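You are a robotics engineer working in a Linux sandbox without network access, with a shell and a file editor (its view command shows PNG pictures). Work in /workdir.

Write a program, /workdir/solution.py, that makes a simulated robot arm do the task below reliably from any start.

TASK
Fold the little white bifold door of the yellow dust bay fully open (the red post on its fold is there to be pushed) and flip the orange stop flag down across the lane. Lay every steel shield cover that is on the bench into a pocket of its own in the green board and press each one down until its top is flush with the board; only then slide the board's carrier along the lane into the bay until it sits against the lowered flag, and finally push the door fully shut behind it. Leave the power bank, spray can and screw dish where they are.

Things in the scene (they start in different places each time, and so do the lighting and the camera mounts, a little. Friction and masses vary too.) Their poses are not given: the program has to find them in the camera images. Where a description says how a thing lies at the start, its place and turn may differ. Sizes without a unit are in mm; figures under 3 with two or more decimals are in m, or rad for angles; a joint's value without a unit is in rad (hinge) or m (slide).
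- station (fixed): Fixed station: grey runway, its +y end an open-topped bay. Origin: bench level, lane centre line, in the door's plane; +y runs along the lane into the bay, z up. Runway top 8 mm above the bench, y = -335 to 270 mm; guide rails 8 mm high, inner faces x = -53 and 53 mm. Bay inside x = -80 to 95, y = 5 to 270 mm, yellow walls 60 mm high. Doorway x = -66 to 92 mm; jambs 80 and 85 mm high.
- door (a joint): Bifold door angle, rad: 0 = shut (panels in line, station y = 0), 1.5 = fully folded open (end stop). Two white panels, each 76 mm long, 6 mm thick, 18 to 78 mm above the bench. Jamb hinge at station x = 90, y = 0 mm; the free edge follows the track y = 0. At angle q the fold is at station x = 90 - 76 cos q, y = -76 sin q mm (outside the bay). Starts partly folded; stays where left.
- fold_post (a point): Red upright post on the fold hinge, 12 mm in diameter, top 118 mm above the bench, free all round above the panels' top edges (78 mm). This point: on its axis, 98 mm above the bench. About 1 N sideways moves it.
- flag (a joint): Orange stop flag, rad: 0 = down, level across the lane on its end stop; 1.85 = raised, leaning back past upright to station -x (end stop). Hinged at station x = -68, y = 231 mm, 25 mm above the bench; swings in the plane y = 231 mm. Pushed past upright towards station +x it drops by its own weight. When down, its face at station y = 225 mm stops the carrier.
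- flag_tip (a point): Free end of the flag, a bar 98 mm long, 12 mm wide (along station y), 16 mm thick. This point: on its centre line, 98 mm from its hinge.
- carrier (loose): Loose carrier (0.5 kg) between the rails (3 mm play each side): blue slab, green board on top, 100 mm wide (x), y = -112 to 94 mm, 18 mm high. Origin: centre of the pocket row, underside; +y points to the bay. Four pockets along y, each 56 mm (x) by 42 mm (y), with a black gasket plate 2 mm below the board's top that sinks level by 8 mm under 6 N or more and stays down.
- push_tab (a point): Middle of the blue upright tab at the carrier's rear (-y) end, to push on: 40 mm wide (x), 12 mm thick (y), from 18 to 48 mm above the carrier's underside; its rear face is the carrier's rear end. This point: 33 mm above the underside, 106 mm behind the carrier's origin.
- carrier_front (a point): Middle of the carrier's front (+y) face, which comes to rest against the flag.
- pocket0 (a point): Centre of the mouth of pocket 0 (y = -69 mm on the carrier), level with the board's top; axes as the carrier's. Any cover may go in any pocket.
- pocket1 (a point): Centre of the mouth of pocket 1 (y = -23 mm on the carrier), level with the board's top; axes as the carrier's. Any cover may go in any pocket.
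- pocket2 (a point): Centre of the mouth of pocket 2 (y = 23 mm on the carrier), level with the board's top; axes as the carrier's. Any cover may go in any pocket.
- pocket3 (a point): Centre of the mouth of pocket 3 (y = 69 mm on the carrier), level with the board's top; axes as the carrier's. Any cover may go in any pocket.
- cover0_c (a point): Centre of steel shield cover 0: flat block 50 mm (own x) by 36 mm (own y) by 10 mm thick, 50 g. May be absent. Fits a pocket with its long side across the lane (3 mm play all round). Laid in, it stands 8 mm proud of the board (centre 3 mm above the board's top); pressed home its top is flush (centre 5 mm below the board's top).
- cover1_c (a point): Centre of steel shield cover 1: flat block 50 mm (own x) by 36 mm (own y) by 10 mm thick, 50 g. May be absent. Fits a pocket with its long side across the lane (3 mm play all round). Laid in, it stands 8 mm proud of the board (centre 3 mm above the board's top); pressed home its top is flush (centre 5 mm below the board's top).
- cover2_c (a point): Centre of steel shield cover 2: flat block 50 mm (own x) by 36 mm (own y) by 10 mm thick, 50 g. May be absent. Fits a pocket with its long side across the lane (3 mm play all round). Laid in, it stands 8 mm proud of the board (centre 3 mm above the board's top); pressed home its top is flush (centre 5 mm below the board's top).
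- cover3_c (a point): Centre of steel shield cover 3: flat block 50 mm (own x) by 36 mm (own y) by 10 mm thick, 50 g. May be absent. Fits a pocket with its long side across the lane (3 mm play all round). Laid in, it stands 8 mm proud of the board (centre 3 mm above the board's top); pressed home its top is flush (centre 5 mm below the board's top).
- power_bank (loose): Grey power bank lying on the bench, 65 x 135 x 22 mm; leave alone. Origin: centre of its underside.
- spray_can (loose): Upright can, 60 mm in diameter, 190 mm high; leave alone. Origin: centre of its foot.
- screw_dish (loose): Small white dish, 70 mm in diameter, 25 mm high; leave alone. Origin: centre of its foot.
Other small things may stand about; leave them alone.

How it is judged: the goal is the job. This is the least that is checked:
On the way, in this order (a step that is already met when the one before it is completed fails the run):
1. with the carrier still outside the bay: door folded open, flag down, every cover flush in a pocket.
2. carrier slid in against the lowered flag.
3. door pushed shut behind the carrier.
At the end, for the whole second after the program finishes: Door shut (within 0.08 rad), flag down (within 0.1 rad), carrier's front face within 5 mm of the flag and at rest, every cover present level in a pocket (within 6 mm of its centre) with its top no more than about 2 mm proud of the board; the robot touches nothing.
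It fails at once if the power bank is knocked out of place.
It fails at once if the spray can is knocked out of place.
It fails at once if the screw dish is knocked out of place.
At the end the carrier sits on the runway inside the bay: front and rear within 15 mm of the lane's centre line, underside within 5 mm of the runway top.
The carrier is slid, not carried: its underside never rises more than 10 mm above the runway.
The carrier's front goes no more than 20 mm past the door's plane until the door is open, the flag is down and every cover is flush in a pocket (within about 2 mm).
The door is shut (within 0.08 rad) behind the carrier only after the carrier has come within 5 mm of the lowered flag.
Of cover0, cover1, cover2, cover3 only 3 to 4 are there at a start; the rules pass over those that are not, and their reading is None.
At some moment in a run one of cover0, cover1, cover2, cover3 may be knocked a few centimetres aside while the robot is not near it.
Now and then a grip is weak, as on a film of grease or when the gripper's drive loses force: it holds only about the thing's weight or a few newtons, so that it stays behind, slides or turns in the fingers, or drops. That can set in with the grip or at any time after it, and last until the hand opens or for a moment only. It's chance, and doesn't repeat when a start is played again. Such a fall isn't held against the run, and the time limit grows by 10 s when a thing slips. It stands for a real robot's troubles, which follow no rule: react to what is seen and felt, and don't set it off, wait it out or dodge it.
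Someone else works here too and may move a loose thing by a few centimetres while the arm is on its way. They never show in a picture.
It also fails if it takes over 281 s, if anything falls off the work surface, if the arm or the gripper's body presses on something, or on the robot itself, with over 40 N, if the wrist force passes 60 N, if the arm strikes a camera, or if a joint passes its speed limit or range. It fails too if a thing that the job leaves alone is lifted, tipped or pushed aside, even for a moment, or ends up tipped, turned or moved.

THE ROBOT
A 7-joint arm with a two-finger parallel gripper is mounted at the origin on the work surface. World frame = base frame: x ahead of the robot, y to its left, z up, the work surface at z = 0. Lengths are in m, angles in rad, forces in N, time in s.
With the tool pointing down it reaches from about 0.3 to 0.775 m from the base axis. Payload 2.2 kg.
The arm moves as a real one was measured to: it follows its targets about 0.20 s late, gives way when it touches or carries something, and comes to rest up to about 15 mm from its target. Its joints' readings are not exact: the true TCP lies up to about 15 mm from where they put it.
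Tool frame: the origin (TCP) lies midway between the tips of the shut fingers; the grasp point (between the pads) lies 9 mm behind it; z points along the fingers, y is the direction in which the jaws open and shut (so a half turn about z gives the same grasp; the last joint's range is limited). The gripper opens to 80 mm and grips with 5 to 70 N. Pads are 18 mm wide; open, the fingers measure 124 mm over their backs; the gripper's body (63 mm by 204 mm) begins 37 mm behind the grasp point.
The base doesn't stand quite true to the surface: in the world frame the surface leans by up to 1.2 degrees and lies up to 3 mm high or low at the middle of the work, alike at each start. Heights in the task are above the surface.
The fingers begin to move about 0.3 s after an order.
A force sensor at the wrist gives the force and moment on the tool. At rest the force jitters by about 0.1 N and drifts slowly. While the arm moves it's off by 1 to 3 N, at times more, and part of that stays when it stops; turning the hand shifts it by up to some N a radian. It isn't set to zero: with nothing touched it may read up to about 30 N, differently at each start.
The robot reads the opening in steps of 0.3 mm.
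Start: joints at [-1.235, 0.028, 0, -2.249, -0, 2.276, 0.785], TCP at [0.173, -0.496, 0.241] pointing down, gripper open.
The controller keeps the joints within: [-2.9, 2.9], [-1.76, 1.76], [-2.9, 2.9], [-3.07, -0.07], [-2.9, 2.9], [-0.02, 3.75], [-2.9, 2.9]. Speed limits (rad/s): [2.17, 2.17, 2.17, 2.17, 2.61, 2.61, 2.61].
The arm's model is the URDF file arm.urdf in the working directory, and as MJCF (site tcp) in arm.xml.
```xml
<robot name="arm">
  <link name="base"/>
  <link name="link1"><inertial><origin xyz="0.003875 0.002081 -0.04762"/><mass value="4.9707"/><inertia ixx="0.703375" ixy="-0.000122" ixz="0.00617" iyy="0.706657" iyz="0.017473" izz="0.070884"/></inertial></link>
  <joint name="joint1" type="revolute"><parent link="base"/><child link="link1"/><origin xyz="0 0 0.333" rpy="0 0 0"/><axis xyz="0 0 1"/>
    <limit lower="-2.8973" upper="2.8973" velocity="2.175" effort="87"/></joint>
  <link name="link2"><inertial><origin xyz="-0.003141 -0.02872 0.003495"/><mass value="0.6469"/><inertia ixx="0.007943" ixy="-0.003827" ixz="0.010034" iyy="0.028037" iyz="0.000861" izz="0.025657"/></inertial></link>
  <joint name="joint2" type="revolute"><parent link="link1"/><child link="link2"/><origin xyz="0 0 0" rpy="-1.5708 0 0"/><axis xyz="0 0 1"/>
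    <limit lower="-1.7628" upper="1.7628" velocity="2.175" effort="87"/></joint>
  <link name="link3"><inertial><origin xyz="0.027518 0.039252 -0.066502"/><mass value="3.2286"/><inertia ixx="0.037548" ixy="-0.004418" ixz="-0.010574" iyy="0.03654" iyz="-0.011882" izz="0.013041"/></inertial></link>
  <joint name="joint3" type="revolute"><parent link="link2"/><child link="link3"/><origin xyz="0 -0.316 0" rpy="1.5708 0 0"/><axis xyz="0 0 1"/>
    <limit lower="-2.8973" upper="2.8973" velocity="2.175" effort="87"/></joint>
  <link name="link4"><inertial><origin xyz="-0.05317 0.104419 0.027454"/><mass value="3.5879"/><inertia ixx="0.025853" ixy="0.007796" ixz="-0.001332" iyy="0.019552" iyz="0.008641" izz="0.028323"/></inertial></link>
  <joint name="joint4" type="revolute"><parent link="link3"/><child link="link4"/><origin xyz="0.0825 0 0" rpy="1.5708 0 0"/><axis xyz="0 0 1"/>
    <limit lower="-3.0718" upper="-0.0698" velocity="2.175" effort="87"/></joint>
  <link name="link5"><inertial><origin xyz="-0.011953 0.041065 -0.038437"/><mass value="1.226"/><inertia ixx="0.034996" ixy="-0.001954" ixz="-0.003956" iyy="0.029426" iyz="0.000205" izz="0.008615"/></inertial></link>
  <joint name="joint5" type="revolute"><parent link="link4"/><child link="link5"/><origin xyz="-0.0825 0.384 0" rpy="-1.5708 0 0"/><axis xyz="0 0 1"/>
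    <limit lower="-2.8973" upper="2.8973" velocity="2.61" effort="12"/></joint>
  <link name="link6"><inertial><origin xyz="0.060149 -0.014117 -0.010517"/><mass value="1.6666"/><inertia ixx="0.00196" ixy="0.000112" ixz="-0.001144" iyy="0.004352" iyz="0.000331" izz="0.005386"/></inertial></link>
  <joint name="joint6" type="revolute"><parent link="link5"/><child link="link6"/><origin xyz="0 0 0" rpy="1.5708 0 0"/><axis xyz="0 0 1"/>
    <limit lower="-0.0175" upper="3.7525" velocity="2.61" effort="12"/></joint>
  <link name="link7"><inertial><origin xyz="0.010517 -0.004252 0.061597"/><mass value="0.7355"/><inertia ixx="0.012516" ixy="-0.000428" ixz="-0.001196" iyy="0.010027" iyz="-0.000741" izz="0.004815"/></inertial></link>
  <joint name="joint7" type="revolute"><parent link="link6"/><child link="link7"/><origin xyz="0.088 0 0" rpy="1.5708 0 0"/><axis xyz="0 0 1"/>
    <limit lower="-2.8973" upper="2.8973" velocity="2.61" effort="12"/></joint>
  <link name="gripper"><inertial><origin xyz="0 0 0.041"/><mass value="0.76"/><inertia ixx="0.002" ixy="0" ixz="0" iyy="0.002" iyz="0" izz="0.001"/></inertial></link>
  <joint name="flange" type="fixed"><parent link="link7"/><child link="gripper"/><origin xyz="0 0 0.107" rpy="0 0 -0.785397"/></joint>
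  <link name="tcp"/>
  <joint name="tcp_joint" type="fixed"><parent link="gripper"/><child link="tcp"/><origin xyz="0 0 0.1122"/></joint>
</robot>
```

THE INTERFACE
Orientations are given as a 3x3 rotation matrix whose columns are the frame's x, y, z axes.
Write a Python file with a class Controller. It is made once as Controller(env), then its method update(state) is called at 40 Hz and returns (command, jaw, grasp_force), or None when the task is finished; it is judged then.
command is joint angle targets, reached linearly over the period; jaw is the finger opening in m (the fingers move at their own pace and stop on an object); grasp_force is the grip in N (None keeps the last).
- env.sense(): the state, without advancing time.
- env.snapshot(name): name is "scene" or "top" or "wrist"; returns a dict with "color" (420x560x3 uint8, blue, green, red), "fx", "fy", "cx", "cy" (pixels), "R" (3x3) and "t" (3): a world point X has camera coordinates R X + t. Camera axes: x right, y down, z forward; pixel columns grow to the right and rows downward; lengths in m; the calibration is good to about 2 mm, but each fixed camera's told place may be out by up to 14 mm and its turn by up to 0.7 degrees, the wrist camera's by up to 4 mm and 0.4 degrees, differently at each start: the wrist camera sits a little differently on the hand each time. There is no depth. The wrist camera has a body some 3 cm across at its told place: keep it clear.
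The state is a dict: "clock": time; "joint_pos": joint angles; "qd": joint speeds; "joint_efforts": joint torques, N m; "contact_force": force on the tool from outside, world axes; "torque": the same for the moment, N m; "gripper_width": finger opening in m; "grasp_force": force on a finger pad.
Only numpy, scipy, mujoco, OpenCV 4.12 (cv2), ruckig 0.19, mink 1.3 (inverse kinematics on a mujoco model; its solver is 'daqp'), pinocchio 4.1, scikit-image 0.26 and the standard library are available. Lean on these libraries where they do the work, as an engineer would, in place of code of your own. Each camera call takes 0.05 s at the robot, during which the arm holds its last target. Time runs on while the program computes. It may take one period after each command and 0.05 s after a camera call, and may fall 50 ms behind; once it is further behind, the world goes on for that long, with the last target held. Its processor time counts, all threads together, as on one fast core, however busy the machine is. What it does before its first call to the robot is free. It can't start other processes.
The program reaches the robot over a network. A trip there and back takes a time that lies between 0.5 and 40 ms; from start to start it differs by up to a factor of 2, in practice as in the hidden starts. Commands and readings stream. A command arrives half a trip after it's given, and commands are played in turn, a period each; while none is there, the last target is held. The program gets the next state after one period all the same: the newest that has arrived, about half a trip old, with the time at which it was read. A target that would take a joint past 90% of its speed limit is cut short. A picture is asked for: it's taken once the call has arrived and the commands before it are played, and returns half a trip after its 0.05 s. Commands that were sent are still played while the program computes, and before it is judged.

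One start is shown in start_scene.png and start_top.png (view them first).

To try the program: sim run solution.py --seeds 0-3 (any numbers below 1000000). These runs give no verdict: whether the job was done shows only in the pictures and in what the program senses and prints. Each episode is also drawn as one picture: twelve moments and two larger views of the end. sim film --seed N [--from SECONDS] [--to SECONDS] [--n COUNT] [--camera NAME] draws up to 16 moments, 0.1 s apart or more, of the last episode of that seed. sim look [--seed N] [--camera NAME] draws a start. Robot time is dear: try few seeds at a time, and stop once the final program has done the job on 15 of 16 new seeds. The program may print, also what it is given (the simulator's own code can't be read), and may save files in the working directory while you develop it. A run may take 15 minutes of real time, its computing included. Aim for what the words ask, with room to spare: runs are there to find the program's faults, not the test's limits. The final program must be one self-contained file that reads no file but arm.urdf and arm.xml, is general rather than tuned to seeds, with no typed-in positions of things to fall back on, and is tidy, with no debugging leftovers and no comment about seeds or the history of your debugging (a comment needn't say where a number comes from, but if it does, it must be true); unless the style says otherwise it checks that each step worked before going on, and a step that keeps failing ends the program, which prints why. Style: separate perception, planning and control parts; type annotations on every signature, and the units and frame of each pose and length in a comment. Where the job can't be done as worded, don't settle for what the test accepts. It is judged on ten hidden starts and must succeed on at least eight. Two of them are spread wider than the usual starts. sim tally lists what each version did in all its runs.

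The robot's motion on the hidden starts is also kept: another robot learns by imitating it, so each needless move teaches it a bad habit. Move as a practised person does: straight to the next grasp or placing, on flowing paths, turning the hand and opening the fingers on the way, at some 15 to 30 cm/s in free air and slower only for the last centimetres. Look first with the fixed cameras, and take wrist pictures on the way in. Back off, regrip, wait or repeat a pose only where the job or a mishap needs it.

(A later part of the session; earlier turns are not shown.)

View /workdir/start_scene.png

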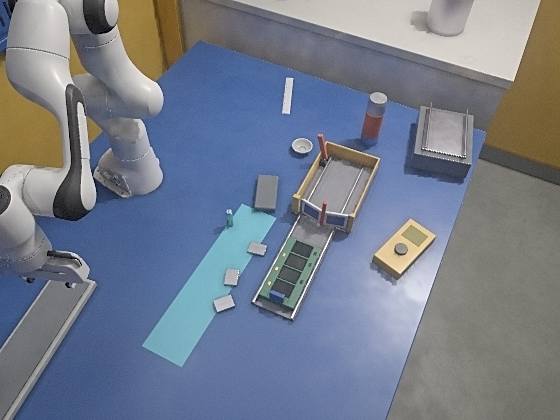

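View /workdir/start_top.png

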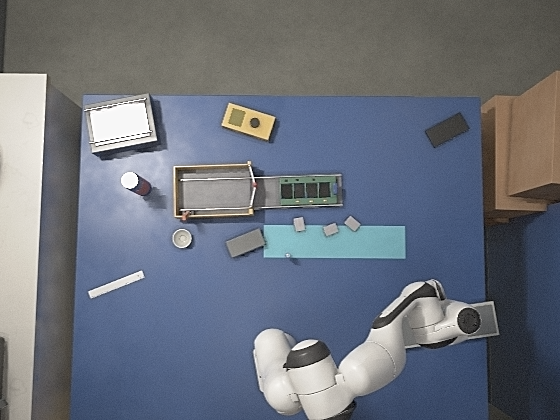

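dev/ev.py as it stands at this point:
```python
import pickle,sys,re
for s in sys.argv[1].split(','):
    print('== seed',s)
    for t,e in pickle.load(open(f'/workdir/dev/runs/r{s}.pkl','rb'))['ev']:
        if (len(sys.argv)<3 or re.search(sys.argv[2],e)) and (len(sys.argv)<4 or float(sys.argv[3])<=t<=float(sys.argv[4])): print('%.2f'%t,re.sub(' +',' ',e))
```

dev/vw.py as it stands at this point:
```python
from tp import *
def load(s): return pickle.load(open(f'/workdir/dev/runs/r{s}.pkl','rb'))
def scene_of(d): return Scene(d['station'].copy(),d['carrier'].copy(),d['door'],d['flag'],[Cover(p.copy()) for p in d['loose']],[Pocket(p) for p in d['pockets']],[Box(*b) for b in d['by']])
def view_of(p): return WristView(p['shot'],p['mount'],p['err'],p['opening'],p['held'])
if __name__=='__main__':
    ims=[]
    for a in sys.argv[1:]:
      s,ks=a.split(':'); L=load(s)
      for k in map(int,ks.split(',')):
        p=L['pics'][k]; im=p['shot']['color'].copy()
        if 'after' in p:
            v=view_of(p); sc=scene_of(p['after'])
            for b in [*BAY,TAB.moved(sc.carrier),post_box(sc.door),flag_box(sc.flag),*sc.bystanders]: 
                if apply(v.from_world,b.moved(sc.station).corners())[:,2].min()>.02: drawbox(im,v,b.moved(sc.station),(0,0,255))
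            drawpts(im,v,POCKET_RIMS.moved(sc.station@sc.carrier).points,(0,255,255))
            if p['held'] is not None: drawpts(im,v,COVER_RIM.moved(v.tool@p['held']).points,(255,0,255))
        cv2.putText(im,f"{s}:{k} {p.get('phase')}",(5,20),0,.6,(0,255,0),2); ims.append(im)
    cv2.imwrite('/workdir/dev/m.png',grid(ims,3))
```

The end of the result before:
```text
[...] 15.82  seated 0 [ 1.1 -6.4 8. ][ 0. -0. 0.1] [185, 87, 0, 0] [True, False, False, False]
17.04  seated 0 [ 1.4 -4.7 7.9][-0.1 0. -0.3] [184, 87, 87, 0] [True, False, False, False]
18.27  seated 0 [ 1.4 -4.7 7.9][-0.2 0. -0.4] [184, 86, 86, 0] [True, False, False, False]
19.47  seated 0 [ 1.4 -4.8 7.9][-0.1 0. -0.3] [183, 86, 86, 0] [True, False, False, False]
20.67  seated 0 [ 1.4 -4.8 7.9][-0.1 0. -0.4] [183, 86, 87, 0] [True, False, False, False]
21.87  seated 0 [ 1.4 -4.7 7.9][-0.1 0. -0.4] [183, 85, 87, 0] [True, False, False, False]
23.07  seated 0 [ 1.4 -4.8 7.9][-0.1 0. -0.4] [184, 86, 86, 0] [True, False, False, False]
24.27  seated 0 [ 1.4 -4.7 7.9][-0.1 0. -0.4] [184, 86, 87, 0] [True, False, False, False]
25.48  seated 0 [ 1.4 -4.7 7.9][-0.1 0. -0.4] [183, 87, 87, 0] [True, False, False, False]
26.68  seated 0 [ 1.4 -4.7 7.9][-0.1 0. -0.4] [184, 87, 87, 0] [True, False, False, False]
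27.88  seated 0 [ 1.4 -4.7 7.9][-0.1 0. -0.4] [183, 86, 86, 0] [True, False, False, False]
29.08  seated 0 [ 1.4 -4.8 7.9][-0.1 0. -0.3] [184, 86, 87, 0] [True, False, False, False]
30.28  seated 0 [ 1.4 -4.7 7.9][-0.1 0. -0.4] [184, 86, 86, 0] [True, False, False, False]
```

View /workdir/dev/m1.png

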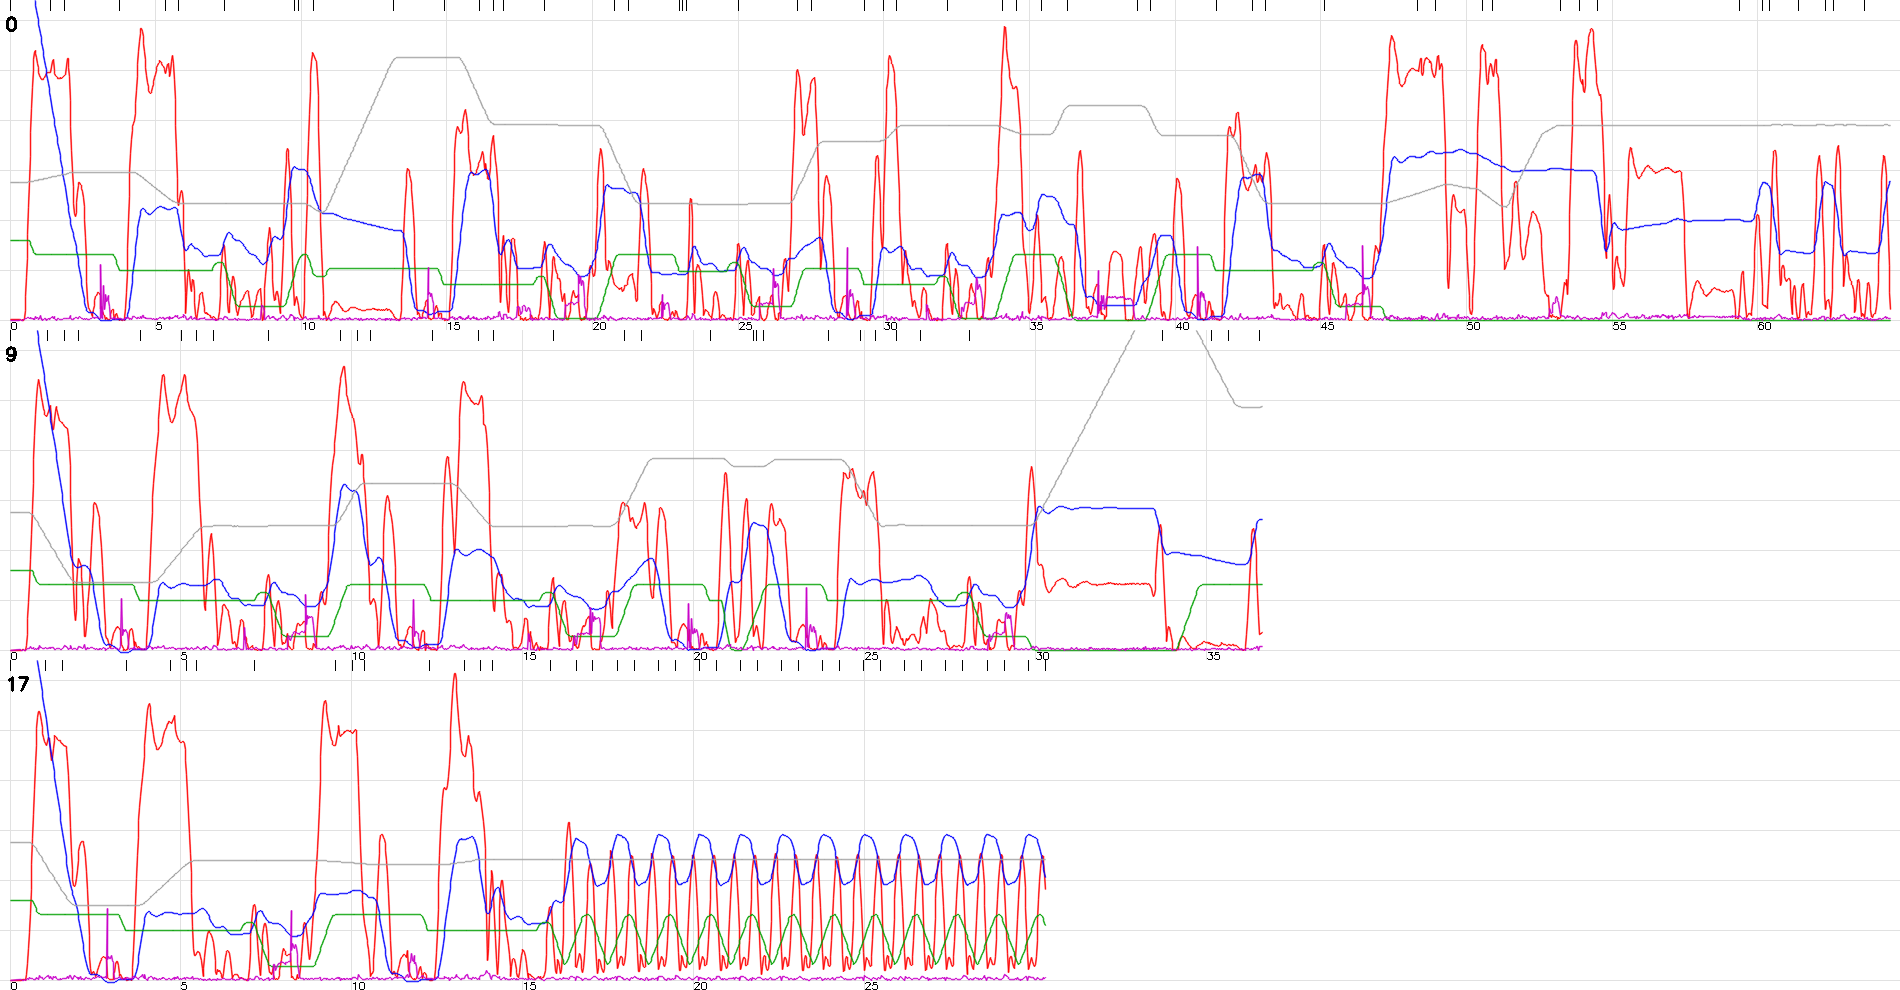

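```bash
cd /workdir; python dev/ev.py 0 'look|!!|covers|held' 0 14 | cut -c1-190;  python dev/ev.py 0 'look|!!' 44 61| cut -c1-190; python dev/ev.py 17 'look|held|feel' 12 17| cut -c1-190; python dev/ev.py 9 . 29 40| cut -c1-190; python dev/vw.py 0:6,7,8,9,37,38,39,40,41 17:14,15,16
```

View /workdir/dev/m.png

```text
== seed 0
1.38 look 3 0 0 carrier [523. -76.9 8. ][ 0. 0. -6.6] rel [ -0.5 -189.2] tool [-164.1 -559.8 148.9] ms 10
1.38  covers ['*[ 472.7 -378.7 10.4]9.7', '[ 450.6 -304.1 11. ]10.3'] 4
1.88 look 4 0 0 carrier [529. -99. 8.7][ 0. 0. -6.6] rel [ -0.5 -189.2] tool [ -76.2 -493. 88.1] ms 11
1.88  covers ['*[ 475.5 -377.9 10.1]9.7'] 4
3.77 look 5 0 0 carrier [531.8 -98.3 8.4][ 0. 0. -6.6] rel [ -0.5 -189.2] tool [ -23.4 -473.7 0.3] ms 13
3.77  held [-0.4 0. -9.2] ('[-0.8 -0.5 -9.2]', 0.1, -0.0)
5.33 look 6 127 0 carrier [535.1 -92.1 10.6][ 0.4 -0.4 -5.1] rel [ -0.5 -189.3] tool [ -10.1 -222.1 72.4] ms 21
5.33  held [-0.8 -0.5 -9.2] ('[-0.7 -0.3 -8.2]', 0.8, 0.1)
5.78 look 7 60 0 carrier [533.6 -91.8 22.3][ 0.5 -0.5 -5.1] rel [ -0.5 -189.2] tool [ -0.3 -123.3 55. ] ms 26
5.78  held [-0.8 -0.5 -9.2] ('[-0.8 -0.1 -7.9]', 0.4, 0.2)
7.35 look 8 47 0 carrier [536.1 -98.2 25.1][ 0.4 -0.5 -5.2] rel [ -0.5 -189.2] tool [ -1.8 -115.4 35.4] ms 22
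8.81 !! trying again: the pocket is empty
9.76 look 9 88 0 carrier [532.8 -99.2 24.2][ 0.4 -0.5 -5.1] rel [ -0.6 -189.5] tool [ 3.4 -118.4 85.8] ms 21
9.76  covers ['[438.3 19.9 24.3]8.1', '[540.6 -25. 37.1]20.4'] 4
9.91 look 10 74 0 carrier [532.7 -98.6 24.4][ 0.4 -0.5 -5.1] rel [ -0.7 -189.2] tool [ 1. -118.8 83.8] ms 14
9.91  covers ['*[438.3 19.7 24.5]8.1', '[540.6 -24.9 37.2]20.2'] 4
10.41 look 11 162 7 carrier [537.4 -89.6 12.2][ 0.5 -0.4 -5.2] rel [ 0.2 -186.2] tool [ -53.6 -104.8 80.8] ms 21
10.41  covers ['*[432.4 30.6 13.3]8.9', '[540.1 -23.4 38.3]33.5'] 4
13.16 look 12 51 12 carrier [536.8 -84. 12.9][ 0.5 -0.5 -5.4] rel [ 0.4 -185. ] tool [-110.9 -68.2 55.1] ms 18
13.16  covers ['*[432.2 34.7 13.6]8.6', '[539.3 -15.8 40.4]34.9'] 4
== seed 0
45.12 look 39 38 0 carrier [534.6 -93.5 13. ][ 0.6 -0.8 -4.9] rel [ 0.4 -185.6] tool [ 2.8 -249.2 41.2] ms 16
48.33 look 40 22 59 carrier [541.1 -87.9 14.6][ 0.8 -1. -5.3] rel [ 2.3 -185.7] tool [-76.9 -1.4 100.6] ms 18
48.92 look 41 0 58 carrier [541.7 -81.9 14.6][ 0.9 -1.1 -5.4] rel [ 2.3 -185.7] tool [-112.3 140.3 101.9] ms 32
50.55 look 42 0 95 carrier [543. -84.5 13.1][ 1. -1.1 -5.4] rel [ 2.3 -185.7] tool [-40.1 178. 98. ] ms 20
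50.90 look 43 0 154 carrier [542.7 -85.8 12.4][ 0.9 -1.2 -5.3] rel [ 2.3 -185.7] tool [-9.1 95.9 96.4] ms 24
53.23 look 44 116 15 carrier [540.8 -83.1 11.9][ 0.8 -1.2 -5.8] rel [ 3.1 -185.2] tool [ 69.9 -77.6 94.1] ms 22
53.88 look 46 202 10 carrier [537.8 -91.5 11. ][ 0.8 -1.1 -5.9] rel [ 3.2 -185.4] tool [ 46.2 -153.8 95.7] ms 26
54.48 look 47 65 0 carrier [545. -99.3 32.6][ 0.9 -1.1 -5.3] rel [ 3.5 -186.1] tool [ -2.9 -297.1 68.6] ms 24
59.36 look 48 13 50 carrier [572.5 256.7 16.3][ 0.8 -1.3 -5.2] rel [ 3.6 170.8] tool [ 5. 45. 60.7] ms 22
59.36 !! trying again: the carrier is not against the flag
60.16 look 49 10 67 carrier [573.8 270. 16.4][ 0.9 -1.3 -5.1] rel [ 3.3 170.8] tool [ 5.9 25.9 85.8] ms 23
60.41 look 50 16 66 carrier [573.8 270. 15.9][ 0.9 -1.2 -5.1] rel [ 3.4 170.8] tool [ 3.2 26.5 82. ] ms 20
== seed 17
12.26 look 13 0 0 carrier [ 598.6 -196.3 9.4][ 0. -0.4 -1.2] rel [ -0.5 -204. ] tool [-156. -417. 0.2] ms 15
12.26  held [-0.1 0. -8.9] ('[-0.8 0.2 -8.9]', 0.1, 0.4)
13.31 look 14 69 0 carrier [ 596. -199.2 9. ][ 0. -0.4 -1.2] rel [ -0.4 -203.9] tool [ -64.8 -330. 93.5] ms 19
13.31  held [-0.8 0.2 -8.9] ('[-0.9 0.3 -8.4]', 0.4, 0.6)
13.76 look 15 46 0 carrier [ 593.4 -201.2 20.7][-0. -0.4 -1. ] rel [ -0.6 -204.3] tool [ -1.6 -275. 57.9] ms 20
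13.76  held [-0.8 0.2 -8.9] ('[-0.9 0.3 -8.4]', 0.4, 0.6)
14.11 look 16 35 0 carrier [ 594. -200.6 18. ][-0. -0.4 -1. ] rel [ -0.5 -204.2] tool [ 0.9 -276.3 45.5] ms 22
14.11  held [-0.8 0.2 -8.9] ('[-0.9 0.2 -8.4]', 0.4, 0.6)
15.07 feel False force [ 0.3 -0.1 0.4] station [ -0.9 -273.9 28.4] left [ 0.8 -0.2 -1.9]
15.82 look 17 40 0 carrier [ 594.5 -200.2 16.6][-0. -0.4 -1. ] rel [ -0.5 -204.1] tool [ 1.7 -275.2 39.1] ms 19
16.57 look 18 69 0 carrier [ 593.6 -201.6 24.7][-0.1 -0.4 -0.8] rel [ -0.6 -204.4] tool [ 1.1 -273.3 77.8] ms 26
== seed 9
29.28  pressed [-0.1 23.2 0.3]
29.41 > drag_free [] [ 610.8 -217.1 29.8]
33.71 look 30 0 0 carrier [ 611.6 -240.1 10.4][-0.4 -0.2 3.6] rel [ -0.5 -189. ] tool [-159.3 12.1 69.4] ms 19
33.71  covers ['*[442.4 -39.1 11. ]10.8'] 1
33.78 > approach [] [439.9 -49.2 64.6]
35.16 look 31 0 0 carrier [ 611.6 -240.1 10.4][-0.4 -0.2 3.6] rel [ -0.5 -189. ] tool [-161. 14.2 60.6] ms 18
35.16  covers ['*[442.6 -39.4 10.7]10.5'] 1
35.64 look 32 1 27 carrier [ 613.4 -236.4 12.9][-0.4 -0.2 3.4] rel [ -0.3 -189. ] tool [-164.4 10.8 55.7] ms 17
35.64  covers ['*[442.8 -38.6 12. ]9.3'] 1
35.72 !! trying again: no room for the hand round the cover
35.72 > recover [] [437. -46.7 58.1]
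36.54 look 33 9 31 carrier [ 616. -232.1 12.3][-0.3 -0.4 3.7] rel [ 1.3 -185.4] tool [-164. 11.4 85.5] ms 20
36.54  covers ['[443. -39. 11.6]9.5'] 1
36.62 > drag_free [] [436.7 -46.4 87.4]
36.62 !! stopped: the hand has no room to reach the remaining covers
```

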